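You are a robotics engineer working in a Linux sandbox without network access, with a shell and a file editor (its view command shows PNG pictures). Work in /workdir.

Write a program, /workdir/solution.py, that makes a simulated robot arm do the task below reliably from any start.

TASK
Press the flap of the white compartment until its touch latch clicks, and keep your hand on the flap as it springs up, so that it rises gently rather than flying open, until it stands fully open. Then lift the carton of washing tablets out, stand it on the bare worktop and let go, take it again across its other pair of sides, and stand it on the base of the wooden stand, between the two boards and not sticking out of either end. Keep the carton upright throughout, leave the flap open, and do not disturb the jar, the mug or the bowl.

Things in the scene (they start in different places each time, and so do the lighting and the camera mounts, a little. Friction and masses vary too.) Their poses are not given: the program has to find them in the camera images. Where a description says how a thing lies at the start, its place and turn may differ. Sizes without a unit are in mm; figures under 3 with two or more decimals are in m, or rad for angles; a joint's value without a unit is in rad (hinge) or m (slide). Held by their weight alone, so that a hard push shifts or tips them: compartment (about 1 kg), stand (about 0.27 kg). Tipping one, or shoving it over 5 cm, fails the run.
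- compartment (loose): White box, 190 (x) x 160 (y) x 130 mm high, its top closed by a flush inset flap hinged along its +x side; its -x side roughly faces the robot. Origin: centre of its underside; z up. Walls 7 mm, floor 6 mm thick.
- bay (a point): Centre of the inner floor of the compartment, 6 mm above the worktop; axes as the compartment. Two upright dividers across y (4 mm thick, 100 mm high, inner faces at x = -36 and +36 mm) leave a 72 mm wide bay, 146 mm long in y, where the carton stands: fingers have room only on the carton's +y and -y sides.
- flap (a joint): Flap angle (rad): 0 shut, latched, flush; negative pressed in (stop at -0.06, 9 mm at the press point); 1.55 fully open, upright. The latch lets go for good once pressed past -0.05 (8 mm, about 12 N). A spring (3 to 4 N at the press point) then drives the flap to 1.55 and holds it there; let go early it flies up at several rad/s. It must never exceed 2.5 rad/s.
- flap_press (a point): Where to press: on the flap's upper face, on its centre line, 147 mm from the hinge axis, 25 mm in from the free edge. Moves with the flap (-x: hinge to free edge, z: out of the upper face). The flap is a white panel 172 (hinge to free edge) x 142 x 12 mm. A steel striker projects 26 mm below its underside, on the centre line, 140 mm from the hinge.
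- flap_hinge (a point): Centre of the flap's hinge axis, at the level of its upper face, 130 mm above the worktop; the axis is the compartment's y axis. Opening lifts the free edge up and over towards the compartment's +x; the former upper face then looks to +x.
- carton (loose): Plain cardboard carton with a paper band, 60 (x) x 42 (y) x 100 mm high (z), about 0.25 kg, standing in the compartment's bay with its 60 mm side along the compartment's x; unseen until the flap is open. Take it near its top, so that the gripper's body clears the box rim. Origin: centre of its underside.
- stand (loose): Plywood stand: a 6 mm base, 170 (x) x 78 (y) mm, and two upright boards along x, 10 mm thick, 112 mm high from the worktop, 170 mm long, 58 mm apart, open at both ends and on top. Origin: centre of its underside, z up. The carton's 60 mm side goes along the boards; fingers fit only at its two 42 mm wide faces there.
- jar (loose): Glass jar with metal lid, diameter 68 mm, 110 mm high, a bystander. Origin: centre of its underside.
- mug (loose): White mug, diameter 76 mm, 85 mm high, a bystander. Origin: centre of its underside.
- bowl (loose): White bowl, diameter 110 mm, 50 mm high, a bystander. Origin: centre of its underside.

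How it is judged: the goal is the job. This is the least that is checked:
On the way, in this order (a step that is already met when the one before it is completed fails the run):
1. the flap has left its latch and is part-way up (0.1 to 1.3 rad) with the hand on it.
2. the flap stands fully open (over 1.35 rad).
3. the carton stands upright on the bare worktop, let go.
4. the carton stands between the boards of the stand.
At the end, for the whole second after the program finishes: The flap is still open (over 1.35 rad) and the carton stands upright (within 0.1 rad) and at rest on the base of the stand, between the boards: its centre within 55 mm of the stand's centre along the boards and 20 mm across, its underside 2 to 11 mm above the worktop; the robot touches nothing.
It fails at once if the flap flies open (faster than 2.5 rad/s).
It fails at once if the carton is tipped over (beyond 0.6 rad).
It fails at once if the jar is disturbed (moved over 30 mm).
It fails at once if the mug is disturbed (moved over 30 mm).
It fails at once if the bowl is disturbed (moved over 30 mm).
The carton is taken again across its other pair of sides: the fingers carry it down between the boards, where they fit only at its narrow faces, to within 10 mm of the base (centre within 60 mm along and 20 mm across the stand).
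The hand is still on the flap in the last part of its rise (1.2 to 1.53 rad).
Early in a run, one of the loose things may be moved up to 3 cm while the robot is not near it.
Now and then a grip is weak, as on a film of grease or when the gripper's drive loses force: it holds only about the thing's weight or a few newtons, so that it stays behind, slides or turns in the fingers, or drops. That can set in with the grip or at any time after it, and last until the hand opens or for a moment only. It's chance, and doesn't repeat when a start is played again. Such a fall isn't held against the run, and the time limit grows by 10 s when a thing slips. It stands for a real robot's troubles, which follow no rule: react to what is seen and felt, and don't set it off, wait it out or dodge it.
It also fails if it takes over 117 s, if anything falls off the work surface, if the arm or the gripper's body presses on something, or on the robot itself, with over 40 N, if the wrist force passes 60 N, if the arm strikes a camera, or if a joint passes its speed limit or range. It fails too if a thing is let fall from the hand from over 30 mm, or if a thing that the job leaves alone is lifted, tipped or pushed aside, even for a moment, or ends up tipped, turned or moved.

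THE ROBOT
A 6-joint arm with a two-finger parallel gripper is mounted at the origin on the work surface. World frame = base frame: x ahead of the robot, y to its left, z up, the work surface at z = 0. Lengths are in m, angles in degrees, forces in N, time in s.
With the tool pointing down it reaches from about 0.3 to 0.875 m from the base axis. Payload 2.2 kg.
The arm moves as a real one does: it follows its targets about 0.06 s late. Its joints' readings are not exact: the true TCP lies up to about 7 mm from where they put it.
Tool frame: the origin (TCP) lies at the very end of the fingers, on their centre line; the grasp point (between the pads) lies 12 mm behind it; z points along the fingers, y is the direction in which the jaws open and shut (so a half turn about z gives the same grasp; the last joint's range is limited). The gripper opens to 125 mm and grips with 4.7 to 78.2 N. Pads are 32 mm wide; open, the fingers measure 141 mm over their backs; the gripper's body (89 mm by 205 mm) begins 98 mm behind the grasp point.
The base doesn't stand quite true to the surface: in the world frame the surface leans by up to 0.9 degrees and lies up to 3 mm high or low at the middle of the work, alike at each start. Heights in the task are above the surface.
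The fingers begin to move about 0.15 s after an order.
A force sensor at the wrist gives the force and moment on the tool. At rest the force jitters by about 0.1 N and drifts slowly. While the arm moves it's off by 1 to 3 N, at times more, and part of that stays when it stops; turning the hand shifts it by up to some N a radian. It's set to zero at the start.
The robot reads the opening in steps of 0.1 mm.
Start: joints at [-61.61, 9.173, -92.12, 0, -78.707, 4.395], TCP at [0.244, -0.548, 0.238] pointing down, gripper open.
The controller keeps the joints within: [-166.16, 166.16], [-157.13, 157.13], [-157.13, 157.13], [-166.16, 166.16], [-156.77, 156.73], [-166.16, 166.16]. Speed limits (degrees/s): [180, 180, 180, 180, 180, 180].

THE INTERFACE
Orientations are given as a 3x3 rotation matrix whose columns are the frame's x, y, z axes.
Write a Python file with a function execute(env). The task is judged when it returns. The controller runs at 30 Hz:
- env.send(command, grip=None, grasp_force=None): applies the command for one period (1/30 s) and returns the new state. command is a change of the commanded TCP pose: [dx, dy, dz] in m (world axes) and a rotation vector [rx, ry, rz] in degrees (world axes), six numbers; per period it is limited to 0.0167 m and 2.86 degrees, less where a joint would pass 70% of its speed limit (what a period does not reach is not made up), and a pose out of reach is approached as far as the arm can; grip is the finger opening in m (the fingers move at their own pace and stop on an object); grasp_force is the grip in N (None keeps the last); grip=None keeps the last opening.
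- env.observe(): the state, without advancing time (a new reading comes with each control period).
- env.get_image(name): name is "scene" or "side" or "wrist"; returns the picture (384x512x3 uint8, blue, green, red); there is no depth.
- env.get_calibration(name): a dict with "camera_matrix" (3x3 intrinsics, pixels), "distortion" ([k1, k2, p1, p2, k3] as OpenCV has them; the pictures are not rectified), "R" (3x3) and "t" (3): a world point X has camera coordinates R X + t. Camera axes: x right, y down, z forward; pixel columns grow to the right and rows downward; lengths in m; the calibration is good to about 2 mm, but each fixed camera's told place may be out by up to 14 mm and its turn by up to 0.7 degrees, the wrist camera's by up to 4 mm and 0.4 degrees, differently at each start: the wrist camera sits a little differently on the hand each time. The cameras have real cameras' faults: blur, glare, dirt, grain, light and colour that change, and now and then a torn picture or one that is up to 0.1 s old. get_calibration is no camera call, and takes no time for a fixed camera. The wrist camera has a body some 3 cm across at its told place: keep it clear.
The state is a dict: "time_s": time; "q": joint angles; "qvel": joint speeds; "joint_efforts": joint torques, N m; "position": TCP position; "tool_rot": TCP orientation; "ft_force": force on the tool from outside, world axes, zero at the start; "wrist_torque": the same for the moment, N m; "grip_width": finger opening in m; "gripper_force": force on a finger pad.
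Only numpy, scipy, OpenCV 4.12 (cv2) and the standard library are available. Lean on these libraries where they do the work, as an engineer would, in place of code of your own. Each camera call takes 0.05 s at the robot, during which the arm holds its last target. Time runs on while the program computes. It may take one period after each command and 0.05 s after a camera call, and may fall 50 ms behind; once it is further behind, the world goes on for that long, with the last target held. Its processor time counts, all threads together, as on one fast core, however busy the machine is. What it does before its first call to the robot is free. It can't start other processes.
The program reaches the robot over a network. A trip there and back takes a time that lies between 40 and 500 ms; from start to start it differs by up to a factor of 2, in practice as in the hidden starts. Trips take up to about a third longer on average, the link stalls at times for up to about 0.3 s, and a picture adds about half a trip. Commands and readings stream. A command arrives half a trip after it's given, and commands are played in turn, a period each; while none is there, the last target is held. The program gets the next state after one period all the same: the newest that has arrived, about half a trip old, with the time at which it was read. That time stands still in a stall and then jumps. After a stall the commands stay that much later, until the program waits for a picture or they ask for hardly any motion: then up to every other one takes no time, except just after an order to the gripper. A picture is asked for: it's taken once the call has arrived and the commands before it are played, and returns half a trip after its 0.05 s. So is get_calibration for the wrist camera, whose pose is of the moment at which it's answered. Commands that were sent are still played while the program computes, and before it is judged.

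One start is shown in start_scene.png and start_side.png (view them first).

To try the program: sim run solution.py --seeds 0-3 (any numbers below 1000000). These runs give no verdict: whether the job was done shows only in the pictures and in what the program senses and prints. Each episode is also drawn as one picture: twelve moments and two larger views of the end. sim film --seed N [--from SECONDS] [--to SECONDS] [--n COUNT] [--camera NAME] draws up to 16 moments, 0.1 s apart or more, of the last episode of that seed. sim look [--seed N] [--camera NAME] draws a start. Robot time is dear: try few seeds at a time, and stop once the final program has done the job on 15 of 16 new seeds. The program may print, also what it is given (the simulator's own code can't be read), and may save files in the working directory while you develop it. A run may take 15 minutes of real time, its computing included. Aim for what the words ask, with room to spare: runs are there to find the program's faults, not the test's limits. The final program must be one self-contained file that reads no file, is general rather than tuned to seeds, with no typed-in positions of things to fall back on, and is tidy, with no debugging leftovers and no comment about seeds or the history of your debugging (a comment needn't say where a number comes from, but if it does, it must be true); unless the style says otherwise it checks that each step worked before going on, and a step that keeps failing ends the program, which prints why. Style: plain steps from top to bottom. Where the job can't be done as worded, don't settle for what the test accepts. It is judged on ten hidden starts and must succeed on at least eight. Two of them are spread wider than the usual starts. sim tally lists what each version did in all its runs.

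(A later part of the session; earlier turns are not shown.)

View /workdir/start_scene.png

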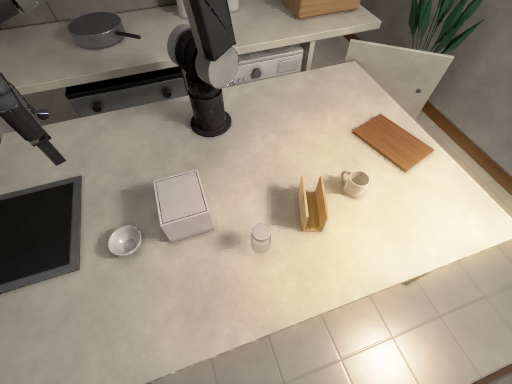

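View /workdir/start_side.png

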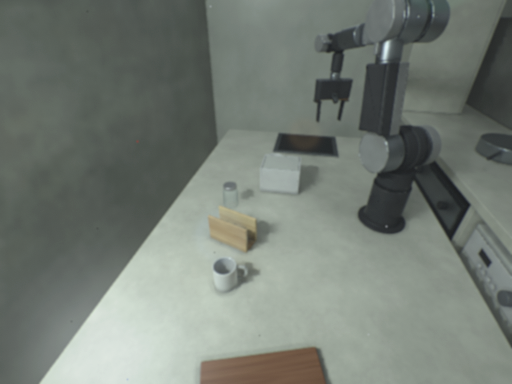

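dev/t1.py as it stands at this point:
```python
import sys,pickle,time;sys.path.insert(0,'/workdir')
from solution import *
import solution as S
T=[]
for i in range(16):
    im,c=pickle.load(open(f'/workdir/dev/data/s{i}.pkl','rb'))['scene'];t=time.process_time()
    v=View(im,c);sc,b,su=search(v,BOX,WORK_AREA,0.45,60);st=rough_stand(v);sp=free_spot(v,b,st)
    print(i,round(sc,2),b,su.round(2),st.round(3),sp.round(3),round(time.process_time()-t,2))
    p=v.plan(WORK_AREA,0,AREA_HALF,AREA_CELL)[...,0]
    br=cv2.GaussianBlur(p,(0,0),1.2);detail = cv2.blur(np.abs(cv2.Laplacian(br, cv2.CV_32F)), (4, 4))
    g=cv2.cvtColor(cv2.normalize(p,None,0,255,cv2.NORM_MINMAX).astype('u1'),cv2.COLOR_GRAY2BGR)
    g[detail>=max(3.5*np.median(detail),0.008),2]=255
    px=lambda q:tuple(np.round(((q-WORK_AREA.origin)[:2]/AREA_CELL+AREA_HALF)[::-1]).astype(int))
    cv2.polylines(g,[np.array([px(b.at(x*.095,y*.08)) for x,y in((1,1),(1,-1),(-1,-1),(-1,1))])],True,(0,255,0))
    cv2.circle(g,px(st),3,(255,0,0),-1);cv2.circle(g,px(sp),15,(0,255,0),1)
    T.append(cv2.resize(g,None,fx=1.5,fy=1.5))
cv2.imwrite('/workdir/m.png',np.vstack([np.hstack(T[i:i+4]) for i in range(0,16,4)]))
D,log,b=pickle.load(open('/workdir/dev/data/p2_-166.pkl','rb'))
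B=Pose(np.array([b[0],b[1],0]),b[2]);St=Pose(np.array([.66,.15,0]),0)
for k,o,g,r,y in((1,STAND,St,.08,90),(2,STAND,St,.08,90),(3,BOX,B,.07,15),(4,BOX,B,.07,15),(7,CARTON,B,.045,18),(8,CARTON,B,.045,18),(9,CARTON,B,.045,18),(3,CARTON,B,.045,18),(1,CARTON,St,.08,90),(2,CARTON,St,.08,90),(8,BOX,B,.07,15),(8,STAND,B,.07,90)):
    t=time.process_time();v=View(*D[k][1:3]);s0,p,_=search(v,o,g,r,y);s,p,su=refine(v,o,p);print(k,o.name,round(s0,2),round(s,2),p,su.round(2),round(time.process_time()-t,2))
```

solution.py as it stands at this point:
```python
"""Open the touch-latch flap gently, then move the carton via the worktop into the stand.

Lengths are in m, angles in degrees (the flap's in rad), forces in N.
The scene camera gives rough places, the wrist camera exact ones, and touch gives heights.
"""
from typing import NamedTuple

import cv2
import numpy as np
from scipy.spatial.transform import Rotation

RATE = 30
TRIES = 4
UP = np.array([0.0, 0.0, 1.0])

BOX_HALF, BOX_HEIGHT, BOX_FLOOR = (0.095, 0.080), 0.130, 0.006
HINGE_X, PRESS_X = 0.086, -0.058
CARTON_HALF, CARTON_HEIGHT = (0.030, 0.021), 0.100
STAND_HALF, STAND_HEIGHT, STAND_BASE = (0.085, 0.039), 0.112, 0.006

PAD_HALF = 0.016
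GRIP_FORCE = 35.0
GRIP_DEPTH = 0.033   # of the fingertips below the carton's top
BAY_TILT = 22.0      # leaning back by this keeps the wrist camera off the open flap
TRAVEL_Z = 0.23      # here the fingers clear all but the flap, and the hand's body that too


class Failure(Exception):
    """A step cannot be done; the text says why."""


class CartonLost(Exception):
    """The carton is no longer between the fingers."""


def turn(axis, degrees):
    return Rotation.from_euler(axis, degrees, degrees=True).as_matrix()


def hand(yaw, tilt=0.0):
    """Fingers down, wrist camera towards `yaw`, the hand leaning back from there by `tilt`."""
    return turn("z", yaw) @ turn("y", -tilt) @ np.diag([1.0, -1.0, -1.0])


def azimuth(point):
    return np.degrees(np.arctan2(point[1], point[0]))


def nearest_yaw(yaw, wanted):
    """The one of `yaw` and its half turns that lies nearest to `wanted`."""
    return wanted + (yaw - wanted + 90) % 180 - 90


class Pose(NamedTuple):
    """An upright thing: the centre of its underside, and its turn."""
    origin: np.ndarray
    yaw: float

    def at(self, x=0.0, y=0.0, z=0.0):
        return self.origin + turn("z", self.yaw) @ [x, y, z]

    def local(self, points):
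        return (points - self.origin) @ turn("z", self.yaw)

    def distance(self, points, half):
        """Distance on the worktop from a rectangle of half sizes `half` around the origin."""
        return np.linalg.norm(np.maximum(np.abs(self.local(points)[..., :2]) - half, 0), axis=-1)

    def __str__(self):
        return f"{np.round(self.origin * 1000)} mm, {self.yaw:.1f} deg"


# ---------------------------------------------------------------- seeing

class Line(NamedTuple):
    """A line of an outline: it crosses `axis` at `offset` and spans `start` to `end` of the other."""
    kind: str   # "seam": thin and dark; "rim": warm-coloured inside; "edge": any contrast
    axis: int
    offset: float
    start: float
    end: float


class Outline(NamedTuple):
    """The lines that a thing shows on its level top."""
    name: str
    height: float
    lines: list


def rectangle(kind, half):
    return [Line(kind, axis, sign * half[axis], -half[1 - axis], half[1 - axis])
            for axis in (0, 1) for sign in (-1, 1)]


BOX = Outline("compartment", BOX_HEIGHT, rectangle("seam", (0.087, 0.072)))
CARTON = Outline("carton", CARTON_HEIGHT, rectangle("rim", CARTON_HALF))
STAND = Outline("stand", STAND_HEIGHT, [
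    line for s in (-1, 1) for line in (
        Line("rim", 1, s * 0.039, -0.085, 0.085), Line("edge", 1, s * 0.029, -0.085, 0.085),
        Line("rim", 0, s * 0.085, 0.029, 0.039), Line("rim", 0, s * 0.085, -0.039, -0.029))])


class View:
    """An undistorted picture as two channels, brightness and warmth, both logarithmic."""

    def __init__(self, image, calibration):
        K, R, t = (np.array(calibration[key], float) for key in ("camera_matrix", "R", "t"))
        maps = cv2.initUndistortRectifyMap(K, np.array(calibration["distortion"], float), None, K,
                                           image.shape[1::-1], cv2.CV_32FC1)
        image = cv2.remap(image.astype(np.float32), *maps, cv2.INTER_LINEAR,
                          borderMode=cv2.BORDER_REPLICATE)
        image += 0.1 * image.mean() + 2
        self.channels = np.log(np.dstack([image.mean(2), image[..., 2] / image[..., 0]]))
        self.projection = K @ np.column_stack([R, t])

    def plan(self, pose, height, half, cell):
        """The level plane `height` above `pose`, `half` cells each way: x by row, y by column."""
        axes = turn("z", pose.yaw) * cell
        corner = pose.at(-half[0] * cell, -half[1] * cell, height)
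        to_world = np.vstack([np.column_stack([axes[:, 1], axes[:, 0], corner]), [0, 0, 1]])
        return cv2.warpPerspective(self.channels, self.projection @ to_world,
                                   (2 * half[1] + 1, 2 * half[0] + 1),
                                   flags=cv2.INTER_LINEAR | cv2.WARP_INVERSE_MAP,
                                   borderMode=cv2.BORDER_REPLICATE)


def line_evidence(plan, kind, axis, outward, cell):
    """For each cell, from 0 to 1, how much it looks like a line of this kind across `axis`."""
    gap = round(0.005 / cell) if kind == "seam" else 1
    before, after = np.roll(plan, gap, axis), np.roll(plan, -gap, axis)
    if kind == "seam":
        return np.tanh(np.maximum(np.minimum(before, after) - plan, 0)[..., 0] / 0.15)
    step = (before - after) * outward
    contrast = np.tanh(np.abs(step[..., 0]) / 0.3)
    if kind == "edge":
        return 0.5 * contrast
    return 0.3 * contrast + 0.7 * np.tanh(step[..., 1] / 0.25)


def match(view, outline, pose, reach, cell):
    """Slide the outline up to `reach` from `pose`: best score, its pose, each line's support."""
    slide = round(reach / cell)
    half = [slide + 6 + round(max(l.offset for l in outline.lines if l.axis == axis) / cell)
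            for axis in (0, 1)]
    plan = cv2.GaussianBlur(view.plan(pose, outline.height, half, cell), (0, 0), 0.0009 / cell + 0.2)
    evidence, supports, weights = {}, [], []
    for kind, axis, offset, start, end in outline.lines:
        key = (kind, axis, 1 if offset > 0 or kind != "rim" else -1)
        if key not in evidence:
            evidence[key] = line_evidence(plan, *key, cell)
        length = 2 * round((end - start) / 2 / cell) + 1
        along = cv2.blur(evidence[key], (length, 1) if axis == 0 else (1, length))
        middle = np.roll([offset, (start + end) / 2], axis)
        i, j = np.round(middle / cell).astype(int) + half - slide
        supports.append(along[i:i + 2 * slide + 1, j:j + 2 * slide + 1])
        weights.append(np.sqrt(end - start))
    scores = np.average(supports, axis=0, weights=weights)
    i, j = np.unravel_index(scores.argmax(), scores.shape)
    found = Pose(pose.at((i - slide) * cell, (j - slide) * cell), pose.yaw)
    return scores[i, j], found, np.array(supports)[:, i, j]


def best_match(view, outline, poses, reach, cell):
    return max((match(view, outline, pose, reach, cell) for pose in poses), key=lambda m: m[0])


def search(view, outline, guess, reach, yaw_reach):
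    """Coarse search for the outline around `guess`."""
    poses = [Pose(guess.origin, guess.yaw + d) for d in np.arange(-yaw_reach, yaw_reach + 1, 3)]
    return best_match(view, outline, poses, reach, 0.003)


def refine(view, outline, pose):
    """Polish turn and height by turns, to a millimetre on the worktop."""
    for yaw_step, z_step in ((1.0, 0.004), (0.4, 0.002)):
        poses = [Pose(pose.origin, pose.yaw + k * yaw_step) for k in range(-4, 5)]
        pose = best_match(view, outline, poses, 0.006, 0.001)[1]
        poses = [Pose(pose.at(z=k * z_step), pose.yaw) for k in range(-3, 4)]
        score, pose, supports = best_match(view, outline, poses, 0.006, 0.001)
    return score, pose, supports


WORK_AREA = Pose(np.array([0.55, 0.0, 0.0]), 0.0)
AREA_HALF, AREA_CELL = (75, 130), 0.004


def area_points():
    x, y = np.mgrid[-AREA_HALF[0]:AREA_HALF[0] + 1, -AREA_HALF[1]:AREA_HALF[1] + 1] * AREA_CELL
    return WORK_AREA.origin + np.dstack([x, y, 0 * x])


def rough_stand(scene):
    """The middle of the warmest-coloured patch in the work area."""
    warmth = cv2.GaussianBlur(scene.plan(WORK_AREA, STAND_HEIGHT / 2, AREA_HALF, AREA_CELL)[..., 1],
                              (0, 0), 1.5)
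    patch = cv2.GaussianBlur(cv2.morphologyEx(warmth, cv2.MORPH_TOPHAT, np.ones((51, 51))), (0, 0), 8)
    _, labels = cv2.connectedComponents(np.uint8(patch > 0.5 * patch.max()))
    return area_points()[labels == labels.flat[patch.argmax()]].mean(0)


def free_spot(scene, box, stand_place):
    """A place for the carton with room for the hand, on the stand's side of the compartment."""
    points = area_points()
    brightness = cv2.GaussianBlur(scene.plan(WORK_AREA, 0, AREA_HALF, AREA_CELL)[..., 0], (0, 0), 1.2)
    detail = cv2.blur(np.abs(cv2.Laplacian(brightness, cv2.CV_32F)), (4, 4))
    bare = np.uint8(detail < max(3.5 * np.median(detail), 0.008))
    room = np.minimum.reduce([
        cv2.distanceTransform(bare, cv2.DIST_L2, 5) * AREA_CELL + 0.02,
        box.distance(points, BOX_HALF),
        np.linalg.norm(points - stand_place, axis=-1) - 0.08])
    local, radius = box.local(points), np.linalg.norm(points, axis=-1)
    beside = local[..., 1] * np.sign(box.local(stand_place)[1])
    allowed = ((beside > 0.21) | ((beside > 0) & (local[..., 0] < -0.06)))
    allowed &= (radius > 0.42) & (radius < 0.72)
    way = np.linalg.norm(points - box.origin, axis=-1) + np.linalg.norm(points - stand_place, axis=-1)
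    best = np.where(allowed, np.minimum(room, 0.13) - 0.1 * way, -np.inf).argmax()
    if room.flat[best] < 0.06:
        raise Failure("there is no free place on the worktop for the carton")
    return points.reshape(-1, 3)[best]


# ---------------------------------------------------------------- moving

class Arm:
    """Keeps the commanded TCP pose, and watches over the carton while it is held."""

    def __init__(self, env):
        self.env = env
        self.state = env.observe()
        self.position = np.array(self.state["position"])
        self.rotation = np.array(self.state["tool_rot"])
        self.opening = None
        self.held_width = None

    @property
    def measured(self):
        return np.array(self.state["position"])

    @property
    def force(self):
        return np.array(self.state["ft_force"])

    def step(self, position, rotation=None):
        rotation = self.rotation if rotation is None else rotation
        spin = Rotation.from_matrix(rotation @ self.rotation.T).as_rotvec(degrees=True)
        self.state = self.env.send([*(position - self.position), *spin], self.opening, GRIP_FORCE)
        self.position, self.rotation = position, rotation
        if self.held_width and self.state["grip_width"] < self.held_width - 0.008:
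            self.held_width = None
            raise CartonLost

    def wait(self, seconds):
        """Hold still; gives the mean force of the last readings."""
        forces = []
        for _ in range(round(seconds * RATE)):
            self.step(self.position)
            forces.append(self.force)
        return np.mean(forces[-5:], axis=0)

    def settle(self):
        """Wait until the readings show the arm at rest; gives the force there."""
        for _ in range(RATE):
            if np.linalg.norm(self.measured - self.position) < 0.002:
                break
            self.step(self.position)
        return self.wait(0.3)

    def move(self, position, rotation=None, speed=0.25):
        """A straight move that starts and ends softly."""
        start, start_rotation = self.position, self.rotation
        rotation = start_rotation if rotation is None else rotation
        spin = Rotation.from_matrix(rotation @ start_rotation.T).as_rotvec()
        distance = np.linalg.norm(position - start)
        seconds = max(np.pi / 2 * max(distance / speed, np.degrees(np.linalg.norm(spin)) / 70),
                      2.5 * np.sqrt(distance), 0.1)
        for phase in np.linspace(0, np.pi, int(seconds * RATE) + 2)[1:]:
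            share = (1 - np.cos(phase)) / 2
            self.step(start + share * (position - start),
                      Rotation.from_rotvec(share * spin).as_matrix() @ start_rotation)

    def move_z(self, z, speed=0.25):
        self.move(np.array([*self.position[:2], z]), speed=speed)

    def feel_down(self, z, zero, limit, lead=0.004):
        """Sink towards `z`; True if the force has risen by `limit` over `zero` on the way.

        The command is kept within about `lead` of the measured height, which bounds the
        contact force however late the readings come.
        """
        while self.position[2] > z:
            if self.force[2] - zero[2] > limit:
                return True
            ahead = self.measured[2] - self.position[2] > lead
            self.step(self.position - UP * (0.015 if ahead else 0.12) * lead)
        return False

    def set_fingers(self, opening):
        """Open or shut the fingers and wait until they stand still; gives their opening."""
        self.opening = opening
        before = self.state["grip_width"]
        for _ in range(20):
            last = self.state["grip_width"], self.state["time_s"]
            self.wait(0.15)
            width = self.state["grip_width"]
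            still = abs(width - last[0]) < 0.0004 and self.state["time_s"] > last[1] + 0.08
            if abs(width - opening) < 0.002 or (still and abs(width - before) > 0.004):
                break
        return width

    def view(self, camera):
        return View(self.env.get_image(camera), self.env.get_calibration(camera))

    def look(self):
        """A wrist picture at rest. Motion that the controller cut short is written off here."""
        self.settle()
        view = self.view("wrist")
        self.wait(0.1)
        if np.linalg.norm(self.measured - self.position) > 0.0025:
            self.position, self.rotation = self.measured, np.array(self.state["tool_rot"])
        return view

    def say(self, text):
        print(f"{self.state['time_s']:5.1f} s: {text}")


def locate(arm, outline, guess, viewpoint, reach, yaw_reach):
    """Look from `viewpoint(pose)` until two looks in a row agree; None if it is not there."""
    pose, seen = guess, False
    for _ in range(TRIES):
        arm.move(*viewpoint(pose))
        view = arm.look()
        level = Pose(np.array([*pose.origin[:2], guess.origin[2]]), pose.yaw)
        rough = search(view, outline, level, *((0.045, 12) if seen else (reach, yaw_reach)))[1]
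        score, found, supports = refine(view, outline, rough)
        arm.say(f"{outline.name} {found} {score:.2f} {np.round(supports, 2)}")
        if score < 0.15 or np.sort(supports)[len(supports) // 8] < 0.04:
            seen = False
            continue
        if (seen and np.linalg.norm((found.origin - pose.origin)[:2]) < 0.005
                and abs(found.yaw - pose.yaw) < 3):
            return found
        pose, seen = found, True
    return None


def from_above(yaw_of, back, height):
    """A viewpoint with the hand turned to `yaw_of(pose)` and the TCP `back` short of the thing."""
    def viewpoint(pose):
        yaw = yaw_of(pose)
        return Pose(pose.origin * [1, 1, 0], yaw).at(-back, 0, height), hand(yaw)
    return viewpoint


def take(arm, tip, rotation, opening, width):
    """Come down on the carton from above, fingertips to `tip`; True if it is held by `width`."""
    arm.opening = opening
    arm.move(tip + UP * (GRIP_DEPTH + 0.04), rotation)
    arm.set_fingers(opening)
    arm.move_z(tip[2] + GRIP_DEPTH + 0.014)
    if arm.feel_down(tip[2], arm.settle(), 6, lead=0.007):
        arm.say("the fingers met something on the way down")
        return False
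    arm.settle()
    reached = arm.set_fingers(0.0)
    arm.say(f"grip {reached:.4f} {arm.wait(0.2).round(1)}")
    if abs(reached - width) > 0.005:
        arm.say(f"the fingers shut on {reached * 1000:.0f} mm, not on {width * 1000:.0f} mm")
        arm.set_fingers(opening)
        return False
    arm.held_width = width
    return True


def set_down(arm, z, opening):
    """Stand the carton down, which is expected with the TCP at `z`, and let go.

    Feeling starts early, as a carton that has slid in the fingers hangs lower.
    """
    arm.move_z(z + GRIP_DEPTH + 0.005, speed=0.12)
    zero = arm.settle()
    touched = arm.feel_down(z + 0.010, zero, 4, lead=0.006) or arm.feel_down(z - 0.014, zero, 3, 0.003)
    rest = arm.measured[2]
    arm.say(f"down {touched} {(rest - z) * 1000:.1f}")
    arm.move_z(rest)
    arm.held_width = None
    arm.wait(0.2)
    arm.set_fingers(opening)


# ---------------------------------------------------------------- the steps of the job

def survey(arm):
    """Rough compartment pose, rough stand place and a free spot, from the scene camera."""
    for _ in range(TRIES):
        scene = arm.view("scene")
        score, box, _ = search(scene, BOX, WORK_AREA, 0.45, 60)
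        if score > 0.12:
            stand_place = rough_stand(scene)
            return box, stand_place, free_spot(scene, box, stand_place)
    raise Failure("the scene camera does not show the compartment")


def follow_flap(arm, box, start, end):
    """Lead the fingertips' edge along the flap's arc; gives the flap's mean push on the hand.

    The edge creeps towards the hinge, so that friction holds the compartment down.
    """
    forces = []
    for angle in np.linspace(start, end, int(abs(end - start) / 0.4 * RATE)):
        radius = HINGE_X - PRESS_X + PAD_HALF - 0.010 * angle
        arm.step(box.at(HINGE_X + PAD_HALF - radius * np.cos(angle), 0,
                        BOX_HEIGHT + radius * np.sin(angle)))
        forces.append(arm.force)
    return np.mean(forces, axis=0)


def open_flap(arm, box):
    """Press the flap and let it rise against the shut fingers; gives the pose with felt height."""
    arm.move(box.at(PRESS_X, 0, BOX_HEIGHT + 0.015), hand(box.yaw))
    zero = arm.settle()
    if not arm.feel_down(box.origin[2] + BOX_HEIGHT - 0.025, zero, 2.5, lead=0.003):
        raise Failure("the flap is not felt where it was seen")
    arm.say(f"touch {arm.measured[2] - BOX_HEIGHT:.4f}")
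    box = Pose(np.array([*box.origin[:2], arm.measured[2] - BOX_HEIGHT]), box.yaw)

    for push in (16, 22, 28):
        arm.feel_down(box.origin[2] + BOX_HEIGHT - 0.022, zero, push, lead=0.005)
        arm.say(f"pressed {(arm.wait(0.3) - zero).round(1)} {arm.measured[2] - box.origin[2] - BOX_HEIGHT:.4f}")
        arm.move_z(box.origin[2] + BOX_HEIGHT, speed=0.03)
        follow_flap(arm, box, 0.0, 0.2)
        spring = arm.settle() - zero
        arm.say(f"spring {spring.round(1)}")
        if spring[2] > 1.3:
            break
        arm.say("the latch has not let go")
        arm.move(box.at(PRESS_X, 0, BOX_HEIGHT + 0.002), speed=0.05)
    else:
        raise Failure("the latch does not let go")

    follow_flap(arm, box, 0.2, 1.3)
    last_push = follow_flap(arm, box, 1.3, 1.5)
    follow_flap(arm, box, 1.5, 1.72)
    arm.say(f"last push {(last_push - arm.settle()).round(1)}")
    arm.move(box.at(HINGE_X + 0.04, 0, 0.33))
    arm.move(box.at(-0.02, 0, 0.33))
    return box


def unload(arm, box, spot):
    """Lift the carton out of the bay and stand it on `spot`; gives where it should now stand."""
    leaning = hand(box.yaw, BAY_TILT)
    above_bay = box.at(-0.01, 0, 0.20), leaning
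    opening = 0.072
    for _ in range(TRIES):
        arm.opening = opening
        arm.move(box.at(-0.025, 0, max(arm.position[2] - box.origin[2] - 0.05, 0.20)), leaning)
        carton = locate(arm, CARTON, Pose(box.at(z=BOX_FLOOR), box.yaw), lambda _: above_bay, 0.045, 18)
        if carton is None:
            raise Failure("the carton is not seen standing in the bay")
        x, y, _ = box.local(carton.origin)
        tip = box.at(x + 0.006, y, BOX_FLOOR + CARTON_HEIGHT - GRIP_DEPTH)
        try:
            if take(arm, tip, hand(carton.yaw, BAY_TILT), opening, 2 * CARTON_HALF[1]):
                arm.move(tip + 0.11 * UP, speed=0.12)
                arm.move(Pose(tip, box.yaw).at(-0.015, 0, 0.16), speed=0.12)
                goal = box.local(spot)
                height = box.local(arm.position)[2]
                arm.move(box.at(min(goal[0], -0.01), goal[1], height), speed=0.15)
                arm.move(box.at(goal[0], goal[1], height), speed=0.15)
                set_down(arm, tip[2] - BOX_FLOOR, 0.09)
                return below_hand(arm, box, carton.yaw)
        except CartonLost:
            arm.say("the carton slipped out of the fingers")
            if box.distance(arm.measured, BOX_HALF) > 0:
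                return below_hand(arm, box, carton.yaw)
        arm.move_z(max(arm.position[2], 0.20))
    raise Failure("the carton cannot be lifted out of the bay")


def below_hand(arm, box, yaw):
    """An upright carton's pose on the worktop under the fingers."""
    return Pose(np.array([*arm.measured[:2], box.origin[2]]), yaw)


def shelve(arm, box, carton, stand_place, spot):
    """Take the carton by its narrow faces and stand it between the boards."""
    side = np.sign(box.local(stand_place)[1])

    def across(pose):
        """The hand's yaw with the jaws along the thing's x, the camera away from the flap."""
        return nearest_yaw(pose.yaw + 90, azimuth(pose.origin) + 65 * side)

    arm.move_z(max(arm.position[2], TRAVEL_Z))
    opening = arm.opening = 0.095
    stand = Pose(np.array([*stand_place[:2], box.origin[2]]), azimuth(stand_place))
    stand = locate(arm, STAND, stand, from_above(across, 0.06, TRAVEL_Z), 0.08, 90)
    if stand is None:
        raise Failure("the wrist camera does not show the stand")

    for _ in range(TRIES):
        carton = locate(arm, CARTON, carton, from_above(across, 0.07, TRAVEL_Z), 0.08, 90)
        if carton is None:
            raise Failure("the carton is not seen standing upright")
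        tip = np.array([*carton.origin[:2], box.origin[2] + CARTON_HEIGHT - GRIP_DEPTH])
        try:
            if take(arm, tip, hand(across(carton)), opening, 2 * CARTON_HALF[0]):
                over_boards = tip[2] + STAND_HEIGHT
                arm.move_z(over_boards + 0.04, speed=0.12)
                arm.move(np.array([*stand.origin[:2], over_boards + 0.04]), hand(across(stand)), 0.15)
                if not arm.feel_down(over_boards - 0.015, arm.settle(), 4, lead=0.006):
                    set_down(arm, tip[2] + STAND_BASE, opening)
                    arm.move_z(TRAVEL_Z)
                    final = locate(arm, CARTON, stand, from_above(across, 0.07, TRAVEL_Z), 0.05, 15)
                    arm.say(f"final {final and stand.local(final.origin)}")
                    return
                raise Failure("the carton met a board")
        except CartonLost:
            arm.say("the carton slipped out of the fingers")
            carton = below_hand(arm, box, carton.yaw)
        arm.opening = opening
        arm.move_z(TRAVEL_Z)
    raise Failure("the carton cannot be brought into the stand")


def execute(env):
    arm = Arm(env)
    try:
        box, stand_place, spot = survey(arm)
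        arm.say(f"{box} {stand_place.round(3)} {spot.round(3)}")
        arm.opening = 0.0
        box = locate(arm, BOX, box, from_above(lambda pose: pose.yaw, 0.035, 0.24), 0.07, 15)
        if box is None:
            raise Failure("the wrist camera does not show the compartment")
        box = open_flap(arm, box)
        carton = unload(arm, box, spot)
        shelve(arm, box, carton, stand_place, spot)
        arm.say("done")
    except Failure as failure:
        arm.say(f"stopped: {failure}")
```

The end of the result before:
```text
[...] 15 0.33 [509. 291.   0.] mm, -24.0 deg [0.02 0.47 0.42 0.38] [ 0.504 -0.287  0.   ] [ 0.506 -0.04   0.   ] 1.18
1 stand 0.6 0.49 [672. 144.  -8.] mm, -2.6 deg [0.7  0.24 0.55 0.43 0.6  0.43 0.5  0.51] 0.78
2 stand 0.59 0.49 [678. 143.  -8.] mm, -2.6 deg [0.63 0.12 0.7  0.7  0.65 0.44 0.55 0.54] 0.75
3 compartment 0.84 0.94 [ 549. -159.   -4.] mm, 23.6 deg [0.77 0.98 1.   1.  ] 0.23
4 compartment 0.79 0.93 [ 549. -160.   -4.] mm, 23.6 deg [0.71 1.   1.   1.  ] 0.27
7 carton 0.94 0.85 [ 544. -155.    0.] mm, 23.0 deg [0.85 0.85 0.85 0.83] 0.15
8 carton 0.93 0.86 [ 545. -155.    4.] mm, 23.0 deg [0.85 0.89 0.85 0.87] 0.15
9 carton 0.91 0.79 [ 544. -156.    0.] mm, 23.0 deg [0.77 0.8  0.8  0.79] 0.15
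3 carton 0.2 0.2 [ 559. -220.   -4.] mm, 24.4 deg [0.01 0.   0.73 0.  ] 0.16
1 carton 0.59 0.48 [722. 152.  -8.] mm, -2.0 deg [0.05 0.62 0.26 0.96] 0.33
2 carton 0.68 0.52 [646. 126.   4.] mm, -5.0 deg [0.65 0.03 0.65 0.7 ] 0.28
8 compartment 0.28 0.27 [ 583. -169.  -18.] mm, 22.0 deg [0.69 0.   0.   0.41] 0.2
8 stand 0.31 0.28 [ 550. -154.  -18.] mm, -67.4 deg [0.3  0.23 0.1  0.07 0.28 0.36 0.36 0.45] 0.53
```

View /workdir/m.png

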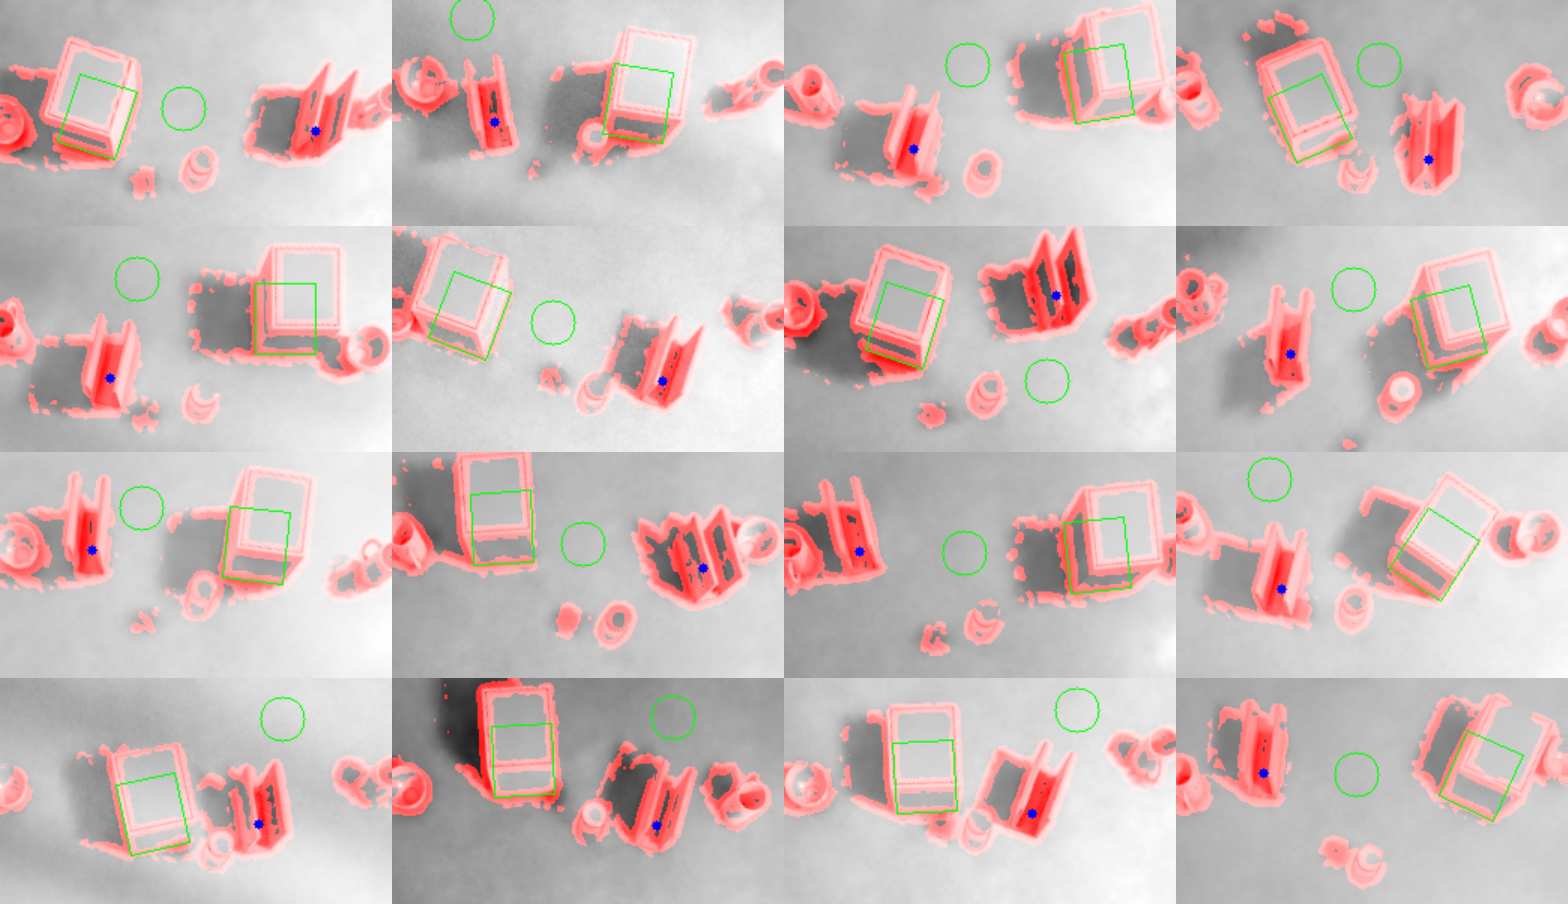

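```bash
cd /workdir; python3 - <<'E'
s=open('solution.py').read()
s=s.replace('rectangle("seam", (0.087, 0.072)))','rectangle("seam", (0.087, 0.072)) + rectangle("edge", BOX_HALF))')
s=s.replace('''    way = np.linalg.norm(points - box.origin, axis=-1) + np.linalg.norm(points - stand_place, axis=-1)
    best = np.where(allowed, np.minimum(room, 0.13) - 0.1 * way, -np.inf).argmax()''','''    way = 3 * np.linalg.norm(points - box.origin, axis=-1) + np.linalg.norm(points - stand_place, axis=-1)
    best = np.where(allowed, np.minimum(room, 0.12) - 0.05 * way, -np.inf).argmax()''')
open('solution.py','w').write(s)
E
cat > dev/t2.py <<'E'
import sys,pickle,time;sys.path.insert(0,'/workdir')
from solution import *
for i in range(16):
    im,c=pickle.load(open(f'/workdir/dev/data/s{i}.pkl','rb'))['scene']
    v=View(im,c);out=[]
    for o in (BOX,Outline('b',.13,BOX.lines[:4])):
        sc,b,su=search(v,o,WORK_AREA,0.45,60)
        w=View(im,c);P=np.array([[*b.at(x*.09,y*.075,.13),1] for x,y in((1,1),(1,-1),(-1,-1),(-1,1))])@v.projection.T
        m=np.zeros(im.shape[:2],'u1');cv2.fillConvexPoly(m,(P[:,:2]/P[:,2:]).astype('i4'),1);m=cv2.dilate(m,np.ones((7,7)))
        w.channels[m>0]=cv2.blur(w.channels,(25,25))[m>0]
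        s2,b2,_=search(w,o,WORK_AREA,0.45,60);out+=[round(sc,2),round(s2,2),str(b2)]
    print(i,*out,free_spot(v,b,rough_stand(v)).round(2))
E
python3 dev/t2.py
cat > dev/rec.py <<'E'
import pickle,traceback
G={'__name__':'sol'};exec(compile(open('/workdir/solution.py').read(),'solution.py','exec'),G)
class Rec:
    def __init__(s,e): s.e=e;s.log=[];s.im=[];s.last=None
    def observe(s): return s.e.observe()
    def send(s,c,grip=None,grasp_force=None):
        r=s.e.send(c,grip,grasp_force);s.log.append((c,grip,r));return r
    def get_image(s,n): s.last=s.e.get_image(n);return s.last
    def get_calibration(s,n):
        c=s.e.get_calibration(n);s.im.append((n,s.last,c,len(s.log)));return c
def execute(env):
    r=Rec(env)
    try: G['execute'](r)
    except Exception: traceback.print_exc();print(traceback.format_exc())
    finally:
        k=int(abs(r.im[0][2]['t'][0])*1e7);print('rec',k)
        pickle.dump((r.im,r.log),open(f'/workdir/dev/data/r{k}.pkl','wb'))
E
sim run dev/rec.py --seeds 0-1
```

```text
0 0.37 0.18 [100. -18.   0.] mm, 0.0 deg 0.55 0.2 [876. 420.   0.] mm, 3.0 deg [ 0.55 -0.05  0.  ]
1 0.42 0.2 [85.  2.  0.] mm, -21.0 deg 0.65 0.22 [868. 441.   0.] mm, 0.0 deg [ 0.39 -0.15  0.  ]
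2 0.25 0.16 [97.  4.  0.] mm, -12.0 deg 0.38 0.2 [875. 450.   0.] mm, 3.0 deg [ 0.43 -0.03  0.  ]
3 0.34 0.17 [ 94. -10.   0.] mm, -12.0 deg 0.54 0.23 [ 622. -162.    0.] mm, 24.0 deg [0.42 0.02 0.  ]
4 0.42 0.16 [85. -9.  0.] mm, -15.0 deg 0.65 0.2 [867. 425.   0.] mm, 3.0 deg [ 0.41 -0.12  0.  ]
5 0.41 0.2 [113. -23.   0.] mm, 3.0 deg 0.63 0.23 [571. 480.   0.] mm, 18.0 deg [ 0.5 -0.1  0. ]
6 0.43 0.19 [93. -2.  0.] mm, -15.0 deg 0.65 0.21 [991. 288.   0.] mm, 0.0 deg [0.65 0.17 0.  ]
7 0.4 0.16 [106. -18.   0.] mm, 0.0 deg 0.61 0.18 [874. 450.   0.] mm, 0.0 deg [ 0.42 -0.04  0.  ]
8 0.22 0.17 [130. -12.   0.] mm, -12.0 deg 0.32 0.21 [896. 457.   0.] mm, 3.0 deg [ 0.4  -0.14  0.  ]
9 0.39 0.18 [961. 207.   0.] mm, 0.0 deg 0.64 0.3 [961. 207.   0.] mm, 0.0 deg [ 0.47 -0.02  0.  ]
10 0.42 0.17 [104.   4.   0.] mm, -9.0 deg 0.61 0.17 [880. 450.   0.] mm, 0.0 deg [ 0.46 -0.01  0.  ]
11 0.33 0.21 [973. 183.   0.] mm, 0.0 deg 0.5 0.31 [973. 183.   0.] mm, 0.0 deg [ 0.44 -0.1   0.  ]
12 0.43 0.2 [98. -2.  0.] mm, -18.0 deg 0.69 0.19 [81.  4.  0.] mm, -18.0 deg [0.42 0.05 0.  ]
13 0.28 0.16 [105.  -5.   0.] mm, -15.0 deg 0.38 0.25 [555. 469.   0.] mm, 18.0 deg [0.36 0.22 0.  ]
14 0.36 0.18 [102.  -3.   0.] mm, -12.0 deg 0.57 0.21 [982. 216.   0.] mm, 0.0 deg [0.34 0.25 0.  ]
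15 0.26 0.17 [105.  -5.   0.] mm, -15.0 deg 0.33 0.21 [964. 138.   0.] mm, 0.0 deg [0.57 0.03 0.  ]
seed 0: ran (82.07 s, 0.68 s of it while the program computed)
  peaks (forces smoothed over 0.04 s; joint_speed as a share of its limit): {'wrist_N': 29.57, 'joint_speed': 0.41}
  printed:
      0.0 s: [523. 135.   0.] mm, -9.0 deg [ 0.576 -0.249  0.   ] [ 0.394 -0.152  0.   ]
      7.4 s: compartment [528. 134.  -6.] mm, -7.6 deg 0.55 [0.72 0.98 0.99 0.99 0.12 0.29 0.33 0.08]
      8.9 s: compartment [528. 133.  -8.] mm, -7.6 deg 0.55 [0.72 0.97 0.99 0.99 0.11 0.29 0.33 0.05]
     12.1 s: touch -0.0056
     13.5 s: pressed [-8.8 -1.2 27.1] -0.0104
     15.4 s: spring [-1.2  0.5  3.1]
     19.7 s: last push [ 1.2 -0.2  2.9]
     24.1 s: carton [532. 139.   8.] mm, -6.8 deg 0.68 [0.73 0.7  0.63 0.66]
     25.4 s: carton [532. 139.   8.] mm, -7.0 deg 0.69 [0.71 0.7  0.63 0.7 ]
     31.8 s: grip 0.0419 [-0.6 -0.3 -0.3]
     42.5 s: down True 3.3
     48.5 s: stand [ 573. -259.   -2.] mm, 10.2 deg 0.28 [0.39 0.29 0.3  0.32 0.17 0.23 0.37 0.3 ]
     50.7 s: stand [ 572. -258.   -2.] mm, 10.2 deg 0.29 [0.36 0.38 0.3  0.32 0.15 0.26 0.32 0.32]
     53.3 s: carton [ 392. -149.   -6.] mm, -6.6 deg 0.63 [0.66 0.62 0.63 0.62]
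     54.8 s: carton [ 392. -149.   -4.] mm, -6.2 deg 0.63 [0.66 0.67 0.59 0.62]
     60.6 s: grip 0.0598 [0.  0.  0.6]
     72.8 s: down True 1.3
     76.9 s: carton [ 611. -257.    0.] mm, 9.6 deg 0.31 [0.01 0.5  0.63 0.1 ]
     78.1 s: carton [ 613. -257.   -8.] mm, 10.0 deg 0.34 [0.02 0.5  0.68 0.12]
     79.3 s: carton [ 613. -257.   -8.] mm, 10.0 deg 0.33 [0.01 0.5  0.66 0.12]
     80.5 s: carton [ 612. -257.   -4.] mm, 9.2 deg 0.33 [0.   0.49 0.66 0.12]
     80.5 s: final None
     80.5 s: done
    rec 2265394
seed 1: ran (74.88 s, 0.72 s of it while the program computed)
  peaks (forces smoothed over 0.04 s; joint_speed as a share of its limit): {'wrist_N': 25.81, 'joint_speed': 0.3}
  printed:
      0.0 s: [ 564. -164.    0.] mm, 24.0 deg [0.674 0.153 0.   ] [0.422 0.02  0.   ]
      5.5 s: compartment [ 549. -161.   -2.] mm, 23.6 deg 0.49 [0.65 0.98 0.99 1.   0.21 0.08 0.07 0.02]
      6.9 s: compartment [ 549. -161.   -4.] mm, 23.6 deg 0.50 [0.7  0.98 0.99 0.98 0.24 0.07 0.07 0.02]
      9.8 s: touch -0.0013
     11.1 s: pressed [-6.5  4.2 24.6] -0.0101
     12.8 s: spring [-1.1 -0.4  3.6]
     17.1 s: last push [1.  0.3 2.2]
     21.1 s: carton [ 544. -157.    1.] mm, 22.6 deg 0.82 [0.87 0.87 0.78 0.79]
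     22.1 s: carton [ 544. -157.    1.] mm, 22.8 deg 0.82 [0.87 0.88 0.77 0.78]
     27.2 s: grip 0.0420 [-0.4  0.4  0. ]
     37.0 s: down True -3.4
     42.2 s: stand [672. 139.  -7.] mm, -2.7 deg 0.49 [0.68 0.26 0.6  0.63 0.58 0.42 0.41 0.51]
     44.0 s: stand [671. 140.  -7.] mm, -2.7 deg 0.49 [0.65 0.23 0.61 0.58 0.61 0.42 0.4  0.52]
     46.7 s: carton [417.  15.  -9.] mm, 22.4 deg 0.82 [0.74 0.85 0.85 0.84]
     48.1 s: carton [417.  15.  -9.] mm, 22.6 deg 0.82 [0.7  0.86 0.86 0.84]
     53.4 s: grip 0.0598 [-0.6  1.1  0.6]
     65.3 s: down True 1.5
     69.0 s: carton [667. 141.  -1.] mm, -2.1 deg 0.52 [0.65 0.46 0.16 0.8 ]
     70.3 s: carton [701. 147.   5.] mm, -2.9 deg 0.47 [0.11 0.58 0.17 0.96]
     71.8 s: carton [666. 140.  -1.] mm, -1.3 deg 0.58 [0.69 0.52 0.35 0.78]
     73.4 s: carton [667. 141.   1.] mm, -1.1 deg 0.49 [0.62 0.41 0.21 0.71]
     73.4 s: final [-0.0040955   0.00072877  0.008     ]
     73.4 s: done
    rec 2590515
seed 0 drawn, picture: /workdir/pics/film_20_0.png
seed 1 drawn, picture: /workdir/pics/film_20_1.png
2 run
```

View /workdir/pics/film_20_0.png

```bash
cd /workdir; cat > dev/sheet.py <<'E'
import sys,pickle,cv2,numpy as np
I=[]
for a in sys.argv[1:]:
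    k,_,idx=a.partition(':');im,log=pickle.load(open(f'/workdir/dev/data/r{k}.pkl','rb'))
    for i in ([int(j) for j in idx.split(',')] if idx else range(len(im))):
        x=im[i][1].copy();cv2.putText(x,f'{k}:{i} t={log[min(im[i][3],len(log)-1)][2]["time_s"]:.1f}',(5,375),0,0.5,(0,255,255));I.append(x)
n=3 if len(I)<=9 else 4
while len(I)%n: I.append(I[0]*0)
cv2.imwrite('/workdir/m.png',np.vstack([np.hstack(I[i:i+n]) for i in range(0,len(I),n)]))
E
python3 dev/sheet.py 2265394:2,4,6,8,9,10 2590515:8,9,10
```

View /workdir/m.png

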